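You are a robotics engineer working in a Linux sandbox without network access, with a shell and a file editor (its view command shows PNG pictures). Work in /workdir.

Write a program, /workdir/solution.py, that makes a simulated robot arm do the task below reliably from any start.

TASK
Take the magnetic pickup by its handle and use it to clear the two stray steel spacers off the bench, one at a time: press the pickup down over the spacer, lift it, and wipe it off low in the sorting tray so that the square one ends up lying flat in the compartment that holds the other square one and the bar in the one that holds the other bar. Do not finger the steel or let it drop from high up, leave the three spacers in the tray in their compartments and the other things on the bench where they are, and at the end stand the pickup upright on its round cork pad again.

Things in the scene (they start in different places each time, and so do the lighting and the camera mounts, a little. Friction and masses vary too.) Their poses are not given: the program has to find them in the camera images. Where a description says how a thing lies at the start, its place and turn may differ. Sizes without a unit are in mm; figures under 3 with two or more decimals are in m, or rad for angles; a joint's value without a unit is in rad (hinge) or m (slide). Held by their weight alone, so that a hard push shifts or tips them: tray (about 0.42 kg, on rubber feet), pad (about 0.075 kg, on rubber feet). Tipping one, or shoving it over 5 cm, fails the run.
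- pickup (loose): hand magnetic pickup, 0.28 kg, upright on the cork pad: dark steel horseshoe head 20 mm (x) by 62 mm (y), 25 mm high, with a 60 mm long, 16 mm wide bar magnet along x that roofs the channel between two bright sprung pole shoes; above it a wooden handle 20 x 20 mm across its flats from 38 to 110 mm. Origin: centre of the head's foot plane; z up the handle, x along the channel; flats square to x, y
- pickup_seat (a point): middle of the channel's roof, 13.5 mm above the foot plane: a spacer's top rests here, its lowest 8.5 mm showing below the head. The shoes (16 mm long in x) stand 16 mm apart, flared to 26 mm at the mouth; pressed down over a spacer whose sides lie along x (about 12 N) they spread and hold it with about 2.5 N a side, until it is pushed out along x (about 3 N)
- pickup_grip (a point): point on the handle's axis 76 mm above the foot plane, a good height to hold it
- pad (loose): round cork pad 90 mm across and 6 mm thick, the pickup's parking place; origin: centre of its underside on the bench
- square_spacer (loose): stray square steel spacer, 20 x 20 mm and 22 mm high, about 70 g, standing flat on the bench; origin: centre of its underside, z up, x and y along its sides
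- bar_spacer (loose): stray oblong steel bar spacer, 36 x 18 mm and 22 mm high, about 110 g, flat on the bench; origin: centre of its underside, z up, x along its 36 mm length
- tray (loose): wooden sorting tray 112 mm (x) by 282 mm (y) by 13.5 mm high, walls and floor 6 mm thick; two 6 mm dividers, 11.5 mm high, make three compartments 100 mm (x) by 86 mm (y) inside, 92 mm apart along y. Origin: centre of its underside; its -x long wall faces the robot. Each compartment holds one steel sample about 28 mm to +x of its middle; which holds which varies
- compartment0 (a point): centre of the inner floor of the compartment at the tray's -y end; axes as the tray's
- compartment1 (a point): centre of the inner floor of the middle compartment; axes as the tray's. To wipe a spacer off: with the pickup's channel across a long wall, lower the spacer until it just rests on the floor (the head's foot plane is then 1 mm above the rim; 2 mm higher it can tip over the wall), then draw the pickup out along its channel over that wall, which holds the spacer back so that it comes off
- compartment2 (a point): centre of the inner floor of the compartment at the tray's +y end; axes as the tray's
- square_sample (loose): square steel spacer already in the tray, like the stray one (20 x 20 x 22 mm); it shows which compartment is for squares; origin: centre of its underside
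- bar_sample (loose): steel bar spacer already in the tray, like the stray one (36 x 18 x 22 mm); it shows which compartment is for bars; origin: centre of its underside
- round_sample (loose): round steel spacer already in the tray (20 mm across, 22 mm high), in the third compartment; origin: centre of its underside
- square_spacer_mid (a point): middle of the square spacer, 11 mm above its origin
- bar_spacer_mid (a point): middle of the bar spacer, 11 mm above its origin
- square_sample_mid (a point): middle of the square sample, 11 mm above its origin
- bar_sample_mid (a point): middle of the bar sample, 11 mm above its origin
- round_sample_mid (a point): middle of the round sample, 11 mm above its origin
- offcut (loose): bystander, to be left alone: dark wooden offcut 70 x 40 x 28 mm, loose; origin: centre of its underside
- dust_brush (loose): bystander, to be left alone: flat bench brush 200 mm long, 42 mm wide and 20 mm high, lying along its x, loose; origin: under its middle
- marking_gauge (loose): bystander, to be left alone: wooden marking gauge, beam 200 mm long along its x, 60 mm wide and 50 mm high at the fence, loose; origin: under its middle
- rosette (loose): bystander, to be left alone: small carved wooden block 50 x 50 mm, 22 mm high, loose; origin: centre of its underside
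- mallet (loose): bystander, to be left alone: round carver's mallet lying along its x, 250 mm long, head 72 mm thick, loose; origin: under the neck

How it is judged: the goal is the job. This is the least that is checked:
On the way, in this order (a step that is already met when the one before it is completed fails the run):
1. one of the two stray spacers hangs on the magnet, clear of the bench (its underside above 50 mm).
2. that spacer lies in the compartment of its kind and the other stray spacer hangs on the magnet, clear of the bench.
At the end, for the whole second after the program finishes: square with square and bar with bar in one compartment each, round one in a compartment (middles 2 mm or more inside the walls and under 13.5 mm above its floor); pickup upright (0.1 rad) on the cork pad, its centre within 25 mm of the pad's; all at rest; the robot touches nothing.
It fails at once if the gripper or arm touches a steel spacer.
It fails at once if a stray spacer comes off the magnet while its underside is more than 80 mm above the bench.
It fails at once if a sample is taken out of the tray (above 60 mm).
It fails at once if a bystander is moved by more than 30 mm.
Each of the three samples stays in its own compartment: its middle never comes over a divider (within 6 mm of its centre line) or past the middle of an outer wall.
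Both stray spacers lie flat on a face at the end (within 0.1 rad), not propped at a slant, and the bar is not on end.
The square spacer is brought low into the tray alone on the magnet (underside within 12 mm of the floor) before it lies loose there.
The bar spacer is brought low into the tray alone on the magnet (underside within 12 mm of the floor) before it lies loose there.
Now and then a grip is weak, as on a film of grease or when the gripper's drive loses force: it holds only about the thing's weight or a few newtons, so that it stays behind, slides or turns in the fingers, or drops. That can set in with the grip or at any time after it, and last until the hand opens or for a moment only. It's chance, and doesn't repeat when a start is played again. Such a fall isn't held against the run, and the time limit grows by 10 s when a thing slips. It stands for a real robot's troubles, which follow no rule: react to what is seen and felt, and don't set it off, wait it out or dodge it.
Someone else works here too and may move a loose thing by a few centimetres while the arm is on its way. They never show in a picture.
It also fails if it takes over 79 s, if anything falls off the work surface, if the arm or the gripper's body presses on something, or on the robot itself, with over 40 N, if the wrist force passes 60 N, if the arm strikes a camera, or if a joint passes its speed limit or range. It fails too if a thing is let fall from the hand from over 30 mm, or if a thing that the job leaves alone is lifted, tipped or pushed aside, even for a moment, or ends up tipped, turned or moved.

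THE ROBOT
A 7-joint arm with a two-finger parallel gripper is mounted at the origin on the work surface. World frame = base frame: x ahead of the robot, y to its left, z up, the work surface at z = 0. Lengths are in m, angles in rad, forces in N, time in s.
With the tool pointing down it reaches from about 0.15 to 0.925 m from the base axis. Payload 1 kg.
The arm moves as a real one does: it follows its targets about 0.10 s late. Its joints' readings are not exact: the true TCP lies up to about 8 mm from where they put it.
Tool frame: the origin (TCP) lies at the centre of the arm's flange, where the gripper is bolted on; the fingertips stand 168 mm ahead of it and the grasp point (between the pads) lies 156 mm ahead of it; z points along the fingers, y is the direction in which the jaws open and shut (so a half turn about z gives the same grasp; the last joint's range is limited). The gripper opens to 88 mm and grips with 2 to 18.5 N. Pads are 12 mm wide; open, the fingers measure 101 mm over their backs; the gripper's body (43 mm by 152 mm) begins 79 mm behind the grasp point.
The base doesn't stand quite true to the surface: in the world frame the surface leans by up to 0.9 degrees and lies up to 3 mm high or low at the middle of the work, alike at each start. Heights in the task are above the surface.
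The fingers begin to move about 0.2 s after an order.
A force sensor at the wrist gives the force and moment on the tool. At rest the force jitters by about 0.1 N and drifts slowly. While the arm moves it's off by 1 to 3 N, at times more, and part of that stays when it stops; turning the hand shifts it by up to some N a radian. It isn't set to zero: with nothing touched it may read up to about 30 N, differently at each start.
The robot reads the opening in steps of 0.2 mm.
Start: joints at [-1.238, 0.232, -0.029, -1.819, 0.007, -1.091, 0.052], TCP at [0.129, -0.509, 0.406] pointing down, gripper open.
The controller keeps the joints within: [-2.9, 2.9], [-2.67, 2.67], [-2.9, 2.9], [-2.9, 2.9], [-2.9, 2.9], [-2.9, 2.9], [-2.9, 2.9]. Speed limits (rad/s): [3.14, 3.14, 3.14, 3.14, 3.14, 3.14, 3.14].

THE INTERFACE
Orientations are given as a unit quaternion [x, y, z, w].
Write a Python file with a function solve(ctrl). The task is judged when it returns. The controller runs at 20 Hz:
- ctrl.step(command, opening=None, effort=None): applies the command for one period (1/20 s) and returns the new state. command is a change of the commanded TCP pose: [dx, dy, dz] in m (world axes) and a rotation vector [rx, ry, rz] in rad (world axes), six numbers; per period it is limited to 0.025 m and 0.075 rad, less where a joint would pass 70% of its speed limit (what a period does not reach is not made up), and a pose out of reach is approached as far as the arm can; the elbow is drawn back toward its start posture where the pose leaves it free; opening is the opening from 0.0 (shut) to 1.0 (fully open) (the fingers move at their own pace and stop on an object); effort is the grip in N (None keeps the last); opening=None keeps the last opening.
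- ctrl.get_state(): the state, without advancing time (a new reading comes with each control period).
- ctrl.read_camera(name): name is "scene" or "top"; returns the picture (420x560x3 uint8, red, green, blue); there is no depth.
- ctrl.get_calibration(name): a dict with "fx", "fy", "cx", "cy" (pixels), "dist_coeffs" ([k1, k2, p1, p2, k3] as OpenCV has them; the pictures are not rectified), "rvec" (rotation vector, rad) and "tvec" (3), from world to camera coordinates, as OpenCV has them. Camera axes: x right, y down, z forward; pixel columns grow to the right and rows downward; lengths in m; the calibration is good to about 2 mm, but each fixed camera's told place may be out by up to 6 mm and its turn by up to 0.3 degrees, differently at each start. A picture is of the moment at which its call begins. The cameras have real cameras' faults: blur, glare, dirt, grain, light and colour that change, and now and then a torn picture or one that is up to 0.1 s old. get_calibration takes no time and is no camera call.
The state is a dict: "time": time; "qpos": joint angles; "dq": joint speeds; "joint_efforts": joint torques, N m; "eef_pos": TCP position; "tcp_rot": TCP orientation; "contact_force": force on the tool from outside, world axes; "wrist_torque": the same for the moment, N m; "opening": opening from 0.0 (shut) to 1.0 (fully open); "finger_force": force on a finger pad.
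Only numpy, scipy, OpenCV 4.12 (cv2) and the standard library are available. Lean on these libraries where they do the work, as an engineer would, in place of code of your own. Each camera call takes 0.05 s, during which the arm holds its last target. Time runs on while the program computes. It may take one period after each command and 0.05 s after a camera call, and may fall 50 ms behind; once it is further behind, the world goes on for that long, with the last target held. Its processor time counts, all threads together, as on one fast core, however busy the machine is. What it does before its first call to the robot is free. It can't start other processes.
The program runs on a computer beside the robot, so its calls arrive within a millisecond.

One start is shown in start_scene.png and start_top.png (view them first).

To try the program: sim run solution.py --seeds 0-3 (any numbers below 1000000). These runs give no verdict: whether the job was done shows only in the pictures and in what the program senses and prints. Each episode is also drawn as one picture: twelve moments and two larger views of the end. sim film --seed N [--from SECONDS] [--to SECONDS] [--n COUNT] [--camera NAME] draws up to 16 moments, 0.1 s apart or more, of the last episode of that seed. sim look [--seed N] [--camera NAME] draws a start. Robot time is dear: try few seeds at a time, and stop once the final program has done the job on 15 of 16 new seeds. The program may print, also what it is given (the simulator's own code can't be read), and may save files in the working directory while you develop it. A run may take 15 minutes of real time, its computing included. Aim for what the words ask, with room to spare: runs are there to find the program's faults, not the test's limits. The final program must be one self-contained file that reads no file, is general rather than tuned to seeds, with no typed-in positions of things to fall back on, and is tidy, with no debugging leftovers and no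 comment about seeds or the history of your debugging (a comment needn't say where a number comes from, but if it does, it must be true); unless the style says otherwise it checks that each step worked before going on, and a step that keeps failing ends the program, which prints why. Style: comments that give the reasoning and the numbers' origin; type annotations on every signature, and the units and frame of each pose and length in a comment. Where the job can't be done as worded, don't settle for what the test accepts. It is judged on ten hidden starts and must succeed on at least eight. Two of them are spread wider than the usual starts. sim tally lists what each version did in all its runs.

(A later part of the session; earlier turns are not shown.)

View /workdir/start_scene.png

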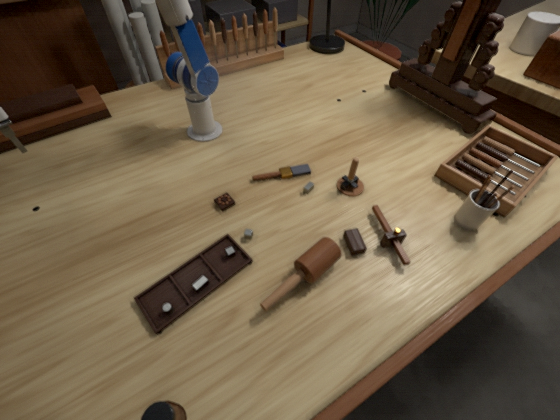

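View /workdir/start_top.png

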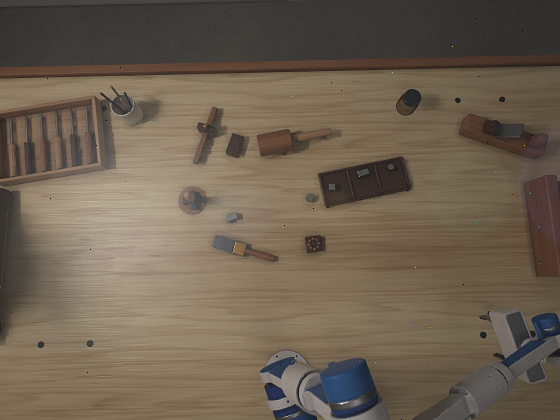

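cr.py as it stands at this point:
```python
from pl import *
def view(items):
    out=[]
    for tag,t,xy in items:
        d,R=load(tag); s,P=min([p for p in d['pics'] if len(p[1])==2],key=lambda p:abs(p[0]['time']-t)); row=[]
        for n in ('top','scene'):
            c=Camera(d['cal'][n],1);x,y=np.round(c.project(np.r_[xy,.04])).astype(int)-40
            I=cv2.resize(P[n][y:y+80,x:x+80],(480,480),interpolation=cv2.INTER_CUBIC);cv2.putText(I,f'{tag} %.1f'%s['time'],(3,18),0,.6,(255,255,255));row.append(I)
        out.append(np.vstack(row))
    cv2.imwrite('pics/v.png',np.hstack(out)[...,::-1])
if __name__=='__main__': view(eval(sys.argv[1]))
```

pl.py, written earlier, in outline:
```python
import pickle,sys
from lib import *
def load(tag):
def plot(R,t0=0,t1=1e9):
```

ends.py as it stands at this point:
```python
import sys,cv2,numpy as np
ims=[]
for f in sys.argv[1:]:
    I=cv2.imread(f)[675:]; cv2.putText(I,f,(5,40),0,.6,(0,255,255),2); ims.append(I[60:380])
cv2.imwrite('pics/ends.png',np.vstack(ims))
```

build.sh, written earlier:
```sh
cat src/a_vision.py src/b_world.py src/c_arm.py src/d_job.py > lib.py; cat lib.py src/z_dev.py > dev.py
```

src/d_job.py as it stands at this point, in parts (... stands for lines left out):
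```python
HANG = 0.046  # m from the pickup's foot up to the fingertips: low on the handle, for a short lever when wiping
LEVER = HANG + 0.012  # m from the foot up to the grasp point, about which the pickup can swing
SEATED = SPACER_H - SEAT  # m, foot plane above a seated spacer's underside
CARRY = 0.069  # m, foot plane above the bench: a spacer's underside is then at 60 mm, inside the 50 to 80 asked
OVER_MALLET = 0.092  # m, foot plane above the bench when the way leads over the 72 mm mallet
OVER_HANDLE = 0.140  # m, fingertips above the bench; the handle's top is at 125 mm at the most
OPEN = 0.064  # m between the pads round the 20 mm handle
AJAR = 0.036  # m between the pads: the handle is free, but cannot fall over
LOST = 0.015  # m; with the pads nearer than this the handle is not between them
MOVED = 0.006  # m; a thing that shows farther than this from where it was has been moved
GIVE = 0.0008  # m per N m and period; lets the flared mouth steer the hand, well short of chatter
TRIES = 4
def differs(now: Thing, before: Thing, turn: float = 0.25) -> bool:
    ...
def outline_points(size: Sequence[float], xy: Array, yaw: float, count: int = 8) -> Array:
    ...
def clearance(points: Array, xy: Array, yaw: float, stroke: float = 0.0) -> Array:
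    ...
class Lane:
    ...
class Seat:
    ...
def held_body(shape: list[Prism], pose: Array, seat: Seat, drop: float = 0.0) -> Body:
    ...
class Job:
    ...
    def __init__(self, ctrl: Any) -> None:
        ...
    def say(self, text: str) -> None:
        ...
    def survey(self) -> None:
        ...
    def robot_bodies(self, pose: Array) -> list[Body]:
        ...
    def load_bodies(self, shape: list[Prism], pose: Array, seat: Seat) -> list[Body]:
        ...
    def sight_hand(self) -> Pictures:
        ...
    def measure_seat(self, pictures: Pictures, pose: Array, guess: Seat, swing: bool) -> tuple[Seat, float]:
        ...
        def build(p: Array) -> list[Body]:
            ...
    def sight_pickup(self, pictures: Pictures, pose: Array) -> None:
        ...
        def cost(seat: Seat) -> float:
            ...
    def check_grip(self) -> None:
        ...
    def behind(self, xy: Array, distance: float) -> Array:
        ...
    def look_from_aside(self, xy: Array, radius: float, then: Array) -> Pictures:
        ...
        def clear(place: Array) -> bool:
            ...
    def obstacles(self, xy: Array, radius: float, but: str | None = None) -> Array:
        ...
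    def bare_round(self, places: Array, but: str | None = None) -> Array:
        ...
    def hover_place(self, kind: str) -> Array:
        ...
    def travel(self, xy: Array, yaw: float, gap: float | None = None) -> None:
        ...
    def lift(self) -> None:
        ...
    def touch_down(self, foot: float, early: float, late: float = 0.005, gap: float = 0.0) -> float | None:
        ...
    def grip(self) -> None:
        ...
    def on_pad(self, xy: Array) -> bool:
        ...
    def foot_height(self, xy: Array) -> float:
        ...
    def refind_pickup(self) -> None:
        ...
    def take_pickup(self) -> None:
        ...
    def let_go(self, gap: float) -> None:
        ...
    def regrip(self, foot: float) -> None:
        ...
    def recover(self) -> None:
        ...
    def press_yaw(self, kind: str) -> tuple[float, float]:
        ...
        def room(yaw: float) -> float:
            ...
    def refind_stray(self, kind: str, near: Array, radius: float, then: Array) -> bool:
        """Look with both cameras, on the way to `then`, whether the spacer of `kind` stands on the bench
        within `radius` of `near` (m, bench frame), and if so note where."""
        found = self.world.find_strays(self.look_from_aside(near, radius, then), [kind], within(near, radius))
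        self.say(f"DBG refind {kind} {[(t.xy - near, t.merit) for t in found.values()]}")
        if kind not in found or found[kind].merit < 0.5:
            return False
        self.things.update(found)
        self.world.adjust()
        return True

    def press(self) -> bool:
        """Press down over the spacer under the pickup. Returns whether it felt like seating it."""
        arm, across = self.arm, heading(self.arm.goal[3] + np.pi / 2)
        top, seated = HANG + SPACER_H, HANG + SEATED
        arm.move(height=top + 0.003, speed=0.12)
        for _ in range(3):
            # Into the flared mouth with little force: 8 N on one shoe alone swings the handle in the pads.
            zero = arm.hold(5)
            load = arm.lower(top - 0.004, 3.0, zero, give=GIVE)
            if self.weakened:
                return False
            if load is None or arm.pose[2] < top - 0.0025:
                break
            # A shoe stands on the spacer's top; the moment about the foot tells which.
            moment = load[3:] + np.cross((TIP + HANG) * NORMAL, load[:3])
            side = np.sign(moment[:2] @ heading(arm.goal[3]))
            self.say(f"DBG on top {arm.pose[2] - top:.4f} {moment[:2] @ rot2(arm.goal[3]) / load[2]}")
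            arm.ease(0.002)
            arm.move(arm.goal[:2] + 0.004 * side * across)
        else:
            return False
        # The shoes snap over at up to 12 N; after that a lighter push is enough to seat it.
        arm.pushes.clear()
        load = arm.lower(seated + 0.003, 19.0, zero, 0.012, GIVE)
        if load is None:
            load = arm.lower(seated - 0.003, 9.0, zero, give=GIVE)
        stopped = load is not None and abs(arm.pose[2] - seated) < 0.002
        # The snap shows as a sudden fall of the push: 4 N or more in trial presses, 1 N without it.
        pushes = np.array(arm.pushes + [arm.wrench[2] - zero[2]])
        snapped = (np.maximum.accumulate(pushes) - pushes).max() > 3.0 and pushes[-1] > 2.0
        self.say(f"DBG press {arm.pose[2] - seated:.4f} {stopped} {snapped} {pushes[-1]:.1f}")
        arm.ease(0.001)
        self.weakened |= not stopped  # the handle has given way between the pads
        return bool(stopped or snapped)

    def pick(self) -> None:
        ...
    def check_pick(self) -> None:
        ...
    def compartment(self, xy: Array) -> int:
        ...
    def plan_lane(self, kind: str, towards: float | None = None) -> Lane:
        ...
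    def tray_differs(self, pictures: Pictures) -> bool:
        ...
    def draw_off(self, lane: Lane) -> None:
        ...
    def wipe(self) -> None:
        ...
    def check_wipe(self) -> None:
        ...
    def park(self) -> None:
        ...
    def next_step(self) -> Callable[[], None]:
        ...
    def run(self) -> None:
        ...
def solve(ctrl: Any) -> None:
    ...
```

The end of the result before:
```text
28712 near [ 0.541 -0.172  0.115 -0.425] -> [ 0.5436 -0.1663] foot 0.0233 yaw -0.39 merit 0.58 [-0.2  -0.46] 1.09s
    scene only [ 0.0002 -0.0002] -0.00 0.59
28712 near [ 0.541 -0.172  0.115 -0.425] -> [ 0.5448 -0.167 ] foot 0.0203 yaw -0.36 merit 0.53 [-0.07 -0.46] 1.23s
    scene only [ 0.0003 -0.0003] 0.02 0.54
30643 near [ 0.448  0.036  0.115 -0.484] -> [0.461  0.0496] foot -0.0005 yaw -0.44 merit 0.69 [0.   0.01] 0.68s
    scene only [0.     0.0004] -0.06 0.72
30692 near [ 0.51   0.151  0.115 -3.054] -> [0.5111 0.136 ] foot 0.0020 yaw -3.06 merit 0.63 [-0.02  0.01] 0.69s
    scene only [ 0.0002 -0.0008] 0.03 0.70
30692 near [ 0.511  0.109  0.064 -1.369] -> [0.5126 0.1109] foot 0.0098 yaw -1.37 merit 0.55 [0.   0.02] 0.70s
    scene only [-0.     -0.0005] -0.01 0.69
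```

```bash
cd /workdir; python3 - <<'E'
p='/workdir/src/d_job.py';s=open(p).read()
a='''        else:
            return False
        # The shoes'''
assert a in s
s=s.replace(a,'''        else:
            self.weakened = True  # it may hang lower than thought
            return False
        # The shoes''')
open(p,'w').write(s)
E
cat > faults.json <<'E'
{"28712":[["wipe",2,0.5,"drop"]],
 "30987":[["press",1,0.6,"few"]],
 "30692":[["press",2,1.2,"drop"]]}
E
sh build.sh; sim run dev.py --seeds 2,7,9 > out.txt; grep -v -E "hand shift|0.6 s  DBG|DBG tray now" out.txt | sed 's/array//g; s/np.float64//g; s/sights=.*merit/merit/' | cut -c1-220
```

```text
seed 2: ran (68.07 s, 4.52 s of it while the program computed)
  peaks (forces smoothed over 0.04 s; joint_speed as a share of its limit): {'wrist_N': 9.33, 'joint_speed': 0.39}; upsets: ['square_spacer was moved 19 mm at 7.3 s']
  printed:
    tag 30987
      0.6 s  survey: done
      6.4 s  DBG pickup now [-0.0008  0.0003] merit 0.86 dyaw -0.01
      9.5 s  DBG seat [1.4 0.2] merit 0.78
      9.5 s  take_pickup: done
     10.8 s  DBG seat [ 2.  -1.7] merit 0.86
     10.8 s  DBG square now [ 0.0172 -0.0089] merit 0.81 dyaw -0.01 room 0.012
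     12.2 s  DBG refind square [(([ 0.01682562, -0.00853308]), 0.7428443441689334)]
     12.2 s  pick: the square spacer is not where it was
     13.6 s  DBG seat [ 2.6 -1.7] merit 0.83
     13.6 s  DBG square now [-0.0003 -0.0004] merit 0.75 dyaw 0.11 room 0.012
     14.5 FAULT few
     15.1 s  DBG on top 0.0029 [ 0.0121426  -0.00931786]
     16.1 s  DBG on top 0.0041 [-0.00265815 -0.00410175]
     17.3 s  DBG on top 0.0048 [-0.01811107 -0.00297771]
     18.2 s  pick: the grip has to be renewed
     18.5 s  DBG seat [14.8 -6.6] merit 0.86
     18.5 s  DBG wide Seat(offset=([-0.00112852,  0.00226685]), tilt=(0.014760235617212538), slide=(0.016)) gain 0.05
     25.6 s  DBG seat [ 3.7 -3. ] merit 0.84
     25.6 s  recover: done
     26.9 s  DBG refind square [(([-0.00119025, -0.00063154]), 0.6907612353736365)]
     26.9 s  check_pick: the square spacer stayed on the bench
     28.3 s  DBG seat [ 2.3 -4.2] merit 0.84
     28.3 s  DBG square now [-0.0001  0.0003] merit 0.76 dyaw -0.03 room 0.012
     31.7 s  DBG press -0.0030 False True 9.2
     34.3 s  DBG seat [ 2.6 -0.4] merit 0.87
     34.3 s  pick: done
     35.7 s  DBG refind square []
     35.7 s  check_pick: done
     37.3 s  DBG seat [1.  1.3] merit 0.80
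     37.3 s  DBG Lane(start=([ 0.52586077, -0.22660983]), yaw=(3.182788352088189), stroke=0.033, rest=([ 0.51886671, -0.22689812]), room=0.010347158516935368) tilt 0.3
     40.1 s  DBG floor 0.000982648991865051
     43.1 s  DBG seat [1.4 1. ] merit 0.80
     43.1 s  wipe: done
     44.7 s  DBG left [0.0006 0.0002] merit 0.84 dyaw -0.009
     44.7 s  check_wipe: done
     45.5 s  DBG seat [ 1.4 -0.6] merit 0.88
     45.5 s  DBG bar now [-0.0007  0.    ] merit 0.71 dyaw 0.01 room 0.012
     48.6 s  DBG press 0.0005 True True 12.3
     49.9 s  DBG seat [1.2 0. ] merit 0.89
     49.9 s  pick: done
     51.2 s  DBG refind bar []
     51.2 s  check_pick: done
     52.6 s  DBG seat [0.  2.7] merit 0.81
     52.6 s  DBG Lane(start=([ 0.53699668, -0.33006035]), yaw=(3.182788352088189), stroke=0.041, rest=([ 0.53000262, -0.33034864]), room=0.00993206387170778) tilt 1.0
     55.6 s  DBG floor 0.000990858530439273
     59.1 s  DBG seat [0.6 2.1] merit 0.79
     59.1 s  wipe: done
     60.9 s  DBG left [ 0.0007 -0.0007] merit 0.86 dyaw -0.046
     60.9 s  check_wipe: done
     62.6 s  DBG seat [ 2.3 -0.5] merit 0.86
     62.6 s  DBG pad now [-0.0018 -0.0004] merit 0.80
     65.2 s  DBG pad 0.001087852934573294
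     66.7 s  DBG parked [-0.0036  0.0011] merit 0.84
     66.7 s  park: done
seed 7: ran (52.17 s, 6.92 s of it while the program computed)
  peaks (forces smoothed over 0.04 s; joint_speed as a share of its limit): {'wrist_N': 9.44, 'joint_speed': 0.4}
  printed:
    tag 28712
      0.6 s  survey: done
      6.6 s  DBG pickup now [ 0.0007 -0.0009] merit 0.81 dyaw 0.06
      9.6 s  DBG seat [ 2.4 -0.1] merit 0.63
      9.6 s  take_pickup: done
     11.9 s  DBG seat [ 2.  -0.1] merit 0.80
     11.9 s  DBG square now [-0.0002 -0.0002] merit 0.81 dyaw 0.03 room 0.012
     15.0 s  DBG press 0.0004 True True 11.4
     16.3 s  DBG seat [2.  0.5] merit 0.81
     16.3 s  pick: done
     17.6 s  DBG refind square []
     17.6 s  check_pick: done
     18.7 s  DBG seat [2.4 1.3] merit 0.71
     18.7 s  DBG Lane(start=([ 0.47957171, -0.17534843]), yaw=(3.0657534878595025), stroke=0.033, rest=([ 0.47259183, -0.17481807]), room=0.01246017583200322) tilt 1.6
     21.6 s  DBG floor 0.0006783427230561967
     24.7 s  DBG seat [2.2 0.7] merit 0.69
     24.7 s  wipe: done
     26.3 s  DBG left [ 0.0023 -0.    ] merit 0.80 dyaw -0.016
     26.3 s  check_wipe: done
     27.4 s  DBG seat [ 4.  -0.1] merit 0.82
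     27.4 s  DBG bar now [ 0.0001 -0.0008] merit 0.79 dyaw 0.01 room 0.012
     30.5 s  DBG press 0.0007 True True 11.5
     31.8 s  DBG seat [2.7 0.3] merit 0.80
     31.8 s  pick: done
     33.2 s  DBG refind bar []
     33.2 s  check_pick: done
     33.8 FAULT drop
     34.0 s  wipe: the grip has to be renewed
     34.4 s  DBG seat [3.9 0.7] merit 0.57
     34.4 s  DBG wide Seat(offset=([0.00519699, 0.01766015]), tilt=(0.23291880701693762), slide=(0.05471990288470882)) gain 0.68
     37.1 s  DBG refind Thing(xy=([ 0.48140792, -0.15263159]), height=(0.026491557981022047), yaw=(-0.4335359552792662), merit=0.2971327457452807, lean=((0.7223865044980756), (-0.27935714009296037)))
     37.1 s  recover: the pickup is not to be seen standing
     39.0 s  DBG pickup now [-0.0028  0.0005] merit 0.23 dyaw 0.01
     40.5 s  DBG refind Thing(xy=([ 0.48059547, -0.15303897]), height=(0.025518654553635795), yaw=(-0.4380391952288726), merit=0.29927660707215775, lean=((0.696827794016998), (-0.26989985304255903)))
     40.5 s  take_pickup: the pickup is not to be seen standing
     42.2 s  DBG pickup now [-0.0038 -0.0004] merit 0.25 dyaw 0.16
     43.7 s  DBG refind Thing(xy=([ 0.48035727, -0.15238608]), height=(0.027152038363308647), yaw=(-0.4346870961734414), merit=0.3001351939574797, lean=((0.699819984905793), (-0.27068532880616314)))
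     43.7 s  take_pickup: the pickup is not where it was
     45.4 s  DBG pickup now [-0.0023  0.001 ] merit 0.31 dyaw 0.10
     46.9 s  DBG refind Thing(xy=([ 0.48324205, -0.15362212]), height=(0.02993929175886659), yaw=(-0.4463668822818298), merit=0.2890528074388766, lean=((0.785448407891931), (-0.31621736717043175)))
     46.9 s  take_pickup: the pickup is not to be seen standing
     48.8 s  DBG pickup now [-0.002   0.0012] merit 0.31 dyaw 0.10
     50.3 s  DBG refind Thing(xy=([ 0.52518204, -0.12144224]), height=(0.021449782882066726), yaw=(-0.5960289094092291), merit=0.26694376369437756, lean=((0.028708824289088924), (0.039491013605853734)))
     50.3 s  take_pickup: the pickup is not to be seen standing
     50.3 s  giving up: take_pickup failed 4 times
seed 9: stopped at 79.00 s: out of time (79.0 s, 6.47 s of it while the program computed)
  peaks (forces smoothed over 0.04 s; joint_speed as a share of its limit): {'wrist_N': 23.42, 'joint_speed': 0.51}; upsets: ['square_spacer was moved 22 mm at 5.4 s']
  printed:
    tag 30692
      0.6 s  survey: done
      6.8 s  DBG pickup now [ 0.0005 -0.0003] merit 0.84 dyaw 0.02
      9.8 s  DBG seat [1.9 0.6] merit 0.72
      9.8 s  take_pickup: done
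     11.2 s  DBG seat [1.4 0.7] merit 0.79
     11.2 s  DBG square now [ 0.0015 -0.0151] merit 0.20 dyaw -0.22 room 0.012
     12.6 s  DBG refind square [(([-0.01922117, -0.01032004]), 0.6892557900420817)]
     12.6 s  pick: the square spacer is not where it was
     13.9 s  DBG seat [0.7 0.7] merit 0.82
     13.9 s  DBG square now [-0.0008  0.0006] merit 0.80 dyaw 0.06 room 0.012
     17.0 s  DBG press 0.0004 True True 12.6
     18.3 s  DBG seat [0.7 1.2] merit 0.81
     18.3 s  pick: done
     19.8 s  DBG refind square []
     19.8 s  check_pick: done
     22.1 s  DBG seat [0.5 1. ] merit 0.76
     22.1 s  DBG Lane(start=([ 0.54198778, -0.36196848]), yaw=(3.2301765322274347), stroke=0.033, rest=([ 0.53501522, -0.36258776]), room=0.010572382201750984) tilt 0.0
     25.0 s  DBG floor 0.0006895092339386164
     28.1 s  DBG seat [1.1 1.3] merit 0.77
     28.1 s  wipe: done
     29.8 s  DBG left [0.0006 0.0011] merit 0.86 dyaw -0.031
     29.8 s  check_wipe: done
     32.5 s  DBG seat [0.4 3.4] merit 0.87
     32.5 s  DBG bar now [-0.0004  0.0001] merit 0.81 dyaw -0.00 room 0.012
     34.3 FAULT drop
     34.9 s  pick: the pickup has left the fingers
     37.4 s  DBG refind Thing(xy=([0.50458962, 0.01157509]), height=(0.03242822895285458), yaw=(-2.0196705847331256), merit=0.5411091294411495, lean=((0.4384860446796742), (-0.21187803196329022)))
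     37.4 s  recover: done
     39.2 s  DBG pickup now [-0.0012 -0.0005] merit 0.67 dyaw 0.00
     42.2 s  DBG seat [  0.6 -19. ] merit 0.72
     42.2 s  DBG wide Seat(offset=([-0.0230693 ,  0.01013341]), tilt=(-0.4355820007989297), slide=(-0.005774068063544739)) gain 0.27
     42.2 s  take_pickup: the pickup has slid -6 mm and swung -25 degrees
     43.0 s  DBG seat [  0.9 -22.4] merit 0.82
     43.0 s  DBG wide Seat(offset=([-0.0284259 ,  0.01319915]), tilt=(-0.42660381260429636), slide=(0.0014295087552766844)) gain 0.15
     48.9 s  recover: done
     50.0 s  DBG pickup now [-0.0118  0.0039] merit 0.72 dyaw 0.05
     51.5 s  DBG refind Thing(xy=([ 0.53944603, -0.0157988 ]), height=(0.019611931969437585), yaw=(-1.994819002974138), merit=0.7076358052678788, lean=((-0.003389462340568727), (0.005745111563901687)))
     51.5 s  take_pickup: the pickup is not where it was
     53.1 s  DBG pickup now [-0.0005 -0.0004] merit 0.74 dyaw 0.02
     56.2 s  DBG seat [-0.3 -0.9] merit 0.82
     56.2 s  take_pickup: done
     57.6 s  DBG refind bar [(([-0.00016087, -0.00028182]), 0.6649327548435822)]
     57.6 s  check_pick: the bar spacer stayed on the bench
     59.1 s  DBG seat [ 0.  -0.4] merit 0.86
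     59.1 s  DBG bar now [-0.0001  0.0003] merit 0.81 dyaw -0.00 room 0.012
     62.5 s  DBG press 0.0001 True True 10.7
     63.8 s  DBG seat [-0.5 -1.6] merit 0.81
     63.8 s  pick: done
     65.1 s  DBG refind bar []
     65.1 s  check_pick: done
     66.7 s  DBG seat [ 0.  -0.5] merit 0.78
     66.7 s  DBG Lane(start=([ 0.54075145, -0.2640179 ]), yaw=(3.2301765322274347), stroke=0.041, rest=([ 0.5337789 , -0.26463717]), room=0.014263857883298522) tilt -0.5
     69.8 s  DBG floor 0.0005263496675974588
     73.3 s  DBG seat [-0.5 -0.8] merit 0.76
     73.3 s  wipe: done
     74.9 s  DBG left [0.0016 0.0006] merit 0.85 dyaw -0.012
     74.9 s  check_wipe: done
     77.1 s  DBG seat [-0.6  0.8] merit 0.79
     77.1 s  DBG pad now [ 0.0002 -0.0008] merit 0.83
seed 2 drawn, picture: /workdir/pics/film_27_2.png
seed 7 drawn, picture: /workdir/pics/film_27_7.png
seed 9 drawn, picture: /workdir/pics/film_27_9.png
3 run
```

```bash
cd /workdir; python3 cr.py "[('28712',37.1,(.52,-.169))]"; python3 - <<'E'
from pl import *
np.set_printoptions(precision=2,suppress=True,linewidth=200)
d,R=load('30987'); S=R[(R[:,0]>30.1)&(R[:,0]<32)]
for r in S: print(np.r_[r[0],(r[1:3]-S[0,1:3])@rot2(r[4])*1e3,(r[3]-HANG)*1e3,(r[5:7]-S[0,5:7])@rot2(r[4]),r[7]-S[0,7],(r[8:10]-S[0,8:10])@rot2(r[4]),r[11:13]])
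E
```

View /workdir/pics/v.png

```text
[30.11  0.    0.   20.03  0.    0.    0.    0.    0.   19.94 18.5 ]
[30.16  0.02  0.05 19.52 -0.35  0.18  0.33  0.01  0.   19.94 18.5 ]
[30.21  0.07  0.06 18.99 -0.33  0.49 -0.05  0.   -0.   19.94 18.5 ]
[30.26  0.05  0.07 18.47 -0.02  0.28  0.05 -0.02 -0.01 19.94 18.5 ]
[30.31  0.08  0.1  17.96  0.06 -0.08  0.09 -0.   -0.   19.94 18.5 ]
[30.36  0.08  0.1  17.44 -0.15  0.07  0.35 -0.01 -0.   19.94 18.5 ]
[30.41  0.09  0.11 16.92 -0.24  0.3   0.22  0.   -0.01 19.94 18.5 ]
[30.46  0.08  0.07 16.34 -0.35 -0.1   0.05 -0.01  0.   19.94 18.5 ]
[30.51  0.1  -0.02 15.82 -0.52 -0.13  1.64 -0.04  0.03 19.94 18.5 ]
[30.56  0.22  0.06 15.54 -0.78 -0.45  4.3  -0.12  0.19 19.94 18.5 ]
[30.61  0.35  0.38 15.33 -1.34 -0.16  5.23 -0.11  0.25 19.94 18.5 ]
[30.66  0.48  0.71 14.99 -1.46 -0.25  5.69 -0.09  0.24 19.94 18.5 ]
[30.71  0.64  0.88 14.51 -1.35 -0.13  6.25 -0.04  0.21 19.94 18.5 ]
[30.76  0.76  0.82 13.97 -0.63  0.35  6.54 -0.05  0.15 19.94 18.5 ]
[30.81  0.83  0.6  13.37 -0.29  0.08  6.7  -0.03  0.09 19.94 18.5 ]
[30.86  0.86  0.28 12.71 -0.38 -0.04  7.11 -0.    0.03 19.94 18.5 ]
[30.91  0.86  0.01 12.21 -0.14  0.    8.56  0.02  0.06 19.94 18.5 ]
[30.96  0.86 -0.15 11.73 -0.38 -0.04  9.22  0.01  0.02 19.94 18.5 ]
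[31.01  0.49 -0.62 10.54  1.21  0.28  2.43  0.06 -0.26 19.94 18.5 ]
[31.06 -0.39 -1.5   9.12  1.29  0.69  1.9   0.09 -0.25 19.94 18.5 ]
[31.11 -0.92 -1.78  8.17  1.12  0.31  2.06  0.12 -0.22 19.94 18.5 ]
[31.16 -0.88 -1.63  7.98  0.5   0.35  8.28 -0.02 -0.11 19.94 18.5 ]
[31.21 -0.81 -1.51  7.94  0.11 -0.24  8.79 -0.05 -0.04 19.94 18.5 ]
[31.26 -0.77 -1.27  7.75 -0.15 -0.43  8.73 -0.12  0.05 19.94 18.5 ]
[31.31 -0.74 -1.05  7.45 -0.22 -0.63  9.1  -0.13  0.07 19.94 18.5 ]
[31.36 -0.73 -0.82  7.14 -0.28 -0.74  8.84 -0.15  0.09 19.94 18.5 ]
[31.41 -0.7  -0.65  6.84 -0.72 -0.45  8.96 -0.14  0.11 19.94 18.5 ]
[31.46 -0.69 -0.51  6.55 -0.73 -0.41  8.79 -0.12  0.17 19.94 18.5 ]
[31.51 -0.65 -0.43  6.26 -0.91 -0.16  8.93 -0.1   0.18 19.94 18.5 ]
[31.56 -0.63 -0.36  5.99 -1.24 -0.12  8.7  -0.09  0.23 19.94 18.5 ]
[31.61 -0.6  -0.32  5.71 -1.31 -0.1   8.58 -0.08  0.26 19.94 18.5 ]
[31.66 -0.57 -0.26  5.46 -1.39 -0.    9.33 -0.05  0.3  19.94 18.5 ]
[31.71 -0.53 -0.25  5.23 -1.58  0.06  9.05 -0.04  0.32 19.94 18.5 ]
[31.76 -0.51 -0.28  5.21 -1.82  0.24  9.03 -0.03  0.36 19.94 18.5 ]
[31.81 -0.51 -0.26  5.19 -1.85  0.36  9.35  0.    0.4  19.94 18.5 ]
[31.86 -0.53 -0.31  5.2  -1.66  0.89  7.68  0.08  0.32 19.94 18.5 ]
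[31.91 -0.52 -0.41  5.21 -1.61  1.14  6.03  0.13  0.27 19.94 18.5 ]
[31.96 -0.46 -0.61  5.2  -1.69  1.37  5.06  0.17  0.3  19.94 18.5 ]
```

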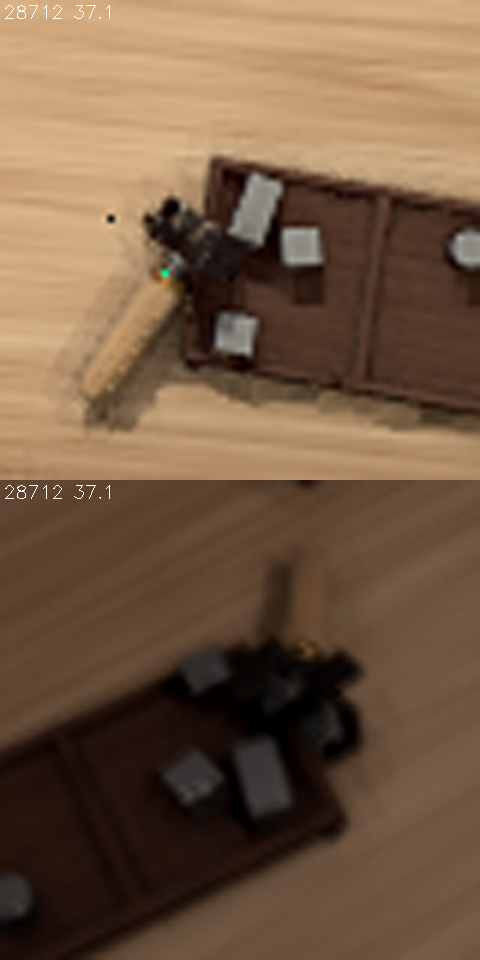

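```bash
cd /workdir; echo '{}' > faults.json; sim run dev.py --seeds 112,125,126 > out.txt;  grep -v -E "hand shift|DBG seat|DBG tray now|: done" out.txt | sed 's/array//g; s/np.float64//g; s/sights=.*merit/merit/' | cut -c1-200; python3 ends.py $(grep -o 'pics/film.*png' out.txt)
```

View /workdir/pics/ends.png

```text
seed 112: ran (51.4 s, 3.9 s of it while the program computed)
  peaks (forces smoothed over 0.04 s; joint_speed as a share of its limit): {'wrist_N': 9.05, 'joint_speed': 0.33}
  printed:
    tag 30199
      0.6 s  DBG tray [ 0.5022 -0.1944] -9 merit 0.86
      0.6 s  DBG bar sample [ 0.5152 -0.287 ] 80 merit 0.89
      0.6 s  DBG square sample [ 0.4904 -0.1076] -15 merit 0.79
      0.6 s  DBG round sample [ 0.5438 -0.1094] 11 merit 0.78
      0.6 s  DBG pickup [0.543  0.3204] 112 merit 0.79
      0.6 s  DBG pad [0.5428 0.3166] 0 merit 0.79
      0.6 s  DBG bar [ 0.6972 -0.0265] 71 merit 0.78
      0.6 s  DBG square [0.5505 0.2043] 43 merit 0.66
      6.8 s  DBG pickup now [-0.0001 -0.0001] merit 0.85 dyaw 0.01
     11.1 s  DBG square now [ 0.0003 -0.0009] merit 0.66 dyaw -0.05 room 0.012
     14.2 s  DBG press 0.0005 True True 10.1
     16.9 s  DBG refind square []
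     18.3 s  DBG Lane(start=([ 0.51983819, -0.08469645]), yaw=(1.4059835303157397), stroke=0.033, rest=([ 0.52098666, -0.07779131]), room=0.005801678106191548) tilt 0.0
     21.4 s  DBG floor 0.0007136058529512712
     25.9 s  DBG left [ 0.0023 -0.0005] merit 0.84 dyaw -0.046
     27.3 s  DBG bar now [ 0.0005 -0.0003] merit 0.80 dyaw 0.02 room -0.008
     30.9 s  DBG press 0.0007 True True 11.1
     33.8 s  DBG refind bar []
     35.8 s  DBG Lane(start=([ 0.45785184, -0.28630434]), yaw=(2.9767798571106363), stroke=0.041, rest=([ 0.4509467 , -0.28515586]), room=0.013669913776579237) tilt -0.7
     38.8 s  DBG floor 0.0007385900798361628
     43.9 s  DBG left [-0.0001  0.    ] merit 0.87 dyaw -0.018
     45.9 s  DBG pad now [0.0002 0.0001] merit 0.93
     48.6 s  DBG pad 0.0007612815393609196
     50.0 s  DBG parked [-0.0015 -0.0004] merit 0.85
seed 125: ran (55.0 s, 3.9 s of it while the program computed)
  peaks (forces smoothed over 0.04 s; joint_speed as a share of its limit): {'wrist_N': 9.65, 'joint_speed': 0.5}; upsets: ['square_spacer was moved 32 mm at 10.9 s']
  printed:
    tag 31148
      0.6 s  DBG tray [ 0.4845 -0.2999] -9 merit 0.89
      0.6 s  DBG square sample [ 0.4563 -0.2952] 0 merit 0.88
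      0.6 s  DBG round sample [ 0.5096 -0.2999] 18 merit 0.84
      0.6 s  DBG bar sample [ 0.5236 -0.2152] 90 merit 0.92
      0.6 s  DBG pickup [0.5941 0.3688] 20 merit 0.78
      0.6 s  DBG pad [0.5975 0.3729] 0 merit 0.78
      0.6 s  DBG square [ 0.5975 -0.1046] -7 merit 0.82
      0.6 s  DBG bar [0.5929 0.0328] 55 merit 0.79
      6.7 s  DBG pickup now [-0.0002 -0.0001] merit 0.80 dyaw -0.00
     12.1 s  DBG square now [0.0013 0.0076] merit 0.07 dyaw -0.47 room 0.012
     13.5 s  DBG refind square [(([0.02696569, 0.01702028]), 0.8211677759541329)]
     13.5 s  pick: the square spacer is not where it was
     14.9 s  DBG square now [-0.     -0.0001] merit 0.82 dyaw -0.05 room 0.012
     18.1 s  DBG press 0.0005 True True 10.8
     20.6 s  DBG refind square []
     22.7 s  DBG Lane(start=([ 0.48463478, -0.32747522]), yaw=(4.552854540318317), stroke=0.033, rest=([ 0.48352277, -0.33438633]), room=0.005668186120381139) tilt 0.0
     25.8 s  DBG floor 0.0007365231867580702
     30.7 s  DBG left [0.0008 0.0017] merit 0.91 dyaw -0.011
     31.9 s  DBG bar now [0.0002 0.0001] merit 0.72 dyaw 0.08 room 0.012
     35.1 s  DBG press 0.0005 True True 12.3
     37.7 s  DBG refind bar []
     39.3 s  DBG Lane(start=([ 0.47703387, -0.21102953]), yaw=(2.982058213523421), stroke=0.041, rest=([ 0.47012276, -0.20991752]), room=0.010088490266587214) tilt -1.2
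     42.3 s  DBG floor 0.0007478930569392722
     47.4 s  DBG left [-0.0001  0.0001] merit 0.89 dyaw -0.028
     49.5 s  DBG pad now [ 0.0028 -0.0037] merit 0.72
     52.2 s  DBG pad 0.0007831201611459698
     53.6 s  DBG parked [-0.0031  0.0008] merit 0.80
seed 126: ran (47.59 s, 5.04 s of it while the program computed)
  peaks (forces smoothed over 0.04 s; joint_speed as a share of its limit): {'wrist_N': 24.19, 'joint_speed': 0.28}; upsets: ['square_spacer was moved 18 mm at 4.6 s']
  printed:
    tag 32489
      0.6 s  DBG tray [ 0.4926 -0.3266] -8 merit 0.89
      0.6 s  DBG bar sample [ 0.5375 -0.2376] 89 merit 0.81
      0.6 s  DBG square sample [ 0.4835 -0.2378] 5 merit 0.76
      0.6 s  DBG round sample [ 0.5061 -0.4189] 3 merit 0.80
      0.6 s  DBG pickup [0.5681 0.2469] 149 merit 0.82
      0.6 s  DBG pad [0.5674 0.2509] 0 merit 0.82
      0.6 s  DBG square [0.406  0.1244] 82 merit 0.75
      0.6 s  DBG bar [0.5242 0.045 ] 125 merit 0.76
      6.2 s  DBG pickup now [0.0006 0.0001] merit 0.85 dyaw -0.03
     10.6 s  DBG square now [0.0023 0.0167] merit 0.72 dyaw -0.12 room 0.012
     12.0 s  DBG refind square [(([0.0021404 , 0.01691358]), 0.69622895292098)]
     12.0 s  pick: the square spacer is not where it was
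     13.3 s  DBG square now [ 0.0004 -0.0004] merit 0.74 dyaw -0.09 room 0.012
     16.3 s  DBG press 0.0000 True True 15.7
     19.1 s  DBG refind square []
     21.2 s  DBG Lane(start=([ 0.50218681, -0.21521249]), yaw=(1.424374109782951), stroke=0.033, rest=([ 0.5032081, -0.2082874]), room=-0.003078892387636336) tilt -0.6
     24.7 s  DBG floor -0.00246692360997202
     27.8 s  DBG wide Seat(offset=([ 0.0504946 , -0.00294185]), tilt=(0.40117155000120586), slide=(0.0518545464870266)) gain 0.20
     27.8 s  wipe: the pickup has slid 52 mm and swung 23 degrees
     28.7 s  DBG wide Seat(offset=([ 0.04904502, -0.00175434]), tilt=(0.373861827990725), slide=(0.0518545464870266)) gain 0.27
     32.4 s  DBG refind Thing(xy=([ 0.51824739, -0.12774433]), height=(0.04662328493145248), yaw=(-1.0947868315779314), merit=0.47632935507187557, lean=((-0.03992210983271626), (0.12117408840641174)))
     34.3 s  DBG pickup now [-0.0003 -0.0004] merit 0.53 dyaw 0.03
     36.5 s  take_pickup: no good grip on the handle's flats: 5 mm, 0 N
     37.6 s  DBG pickup now [0. 0.] merit 0.53 dyaw 0.00
     39.8 s  take_pickup: no good grip on the handle's flats: 5 mm, 0 N
     40.8 s  DBG pickup now [0. 0.] merit 0.53 dyaw 0.00
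     43.0 s  take_pickup: no good grip on the handle's flats: 5 mm, 0 N
     44.1 s  DBG pickup now [0. 0.] merit 0.53 dyaw 0.00
     46.3 s  take_pickup: no good grip on the handle's flats: 5 mm, 0 N
     46.3 s  giving up: take_pickup failed 4 times
seed 112 drawn, picture: /workdir/pics/film_30_112.png
seed 125 drawn, picture: /workdir/pics/film_30_125.png
seed 126 drawn, picture: /workdir/pics/film_30_126.png
3 run
```

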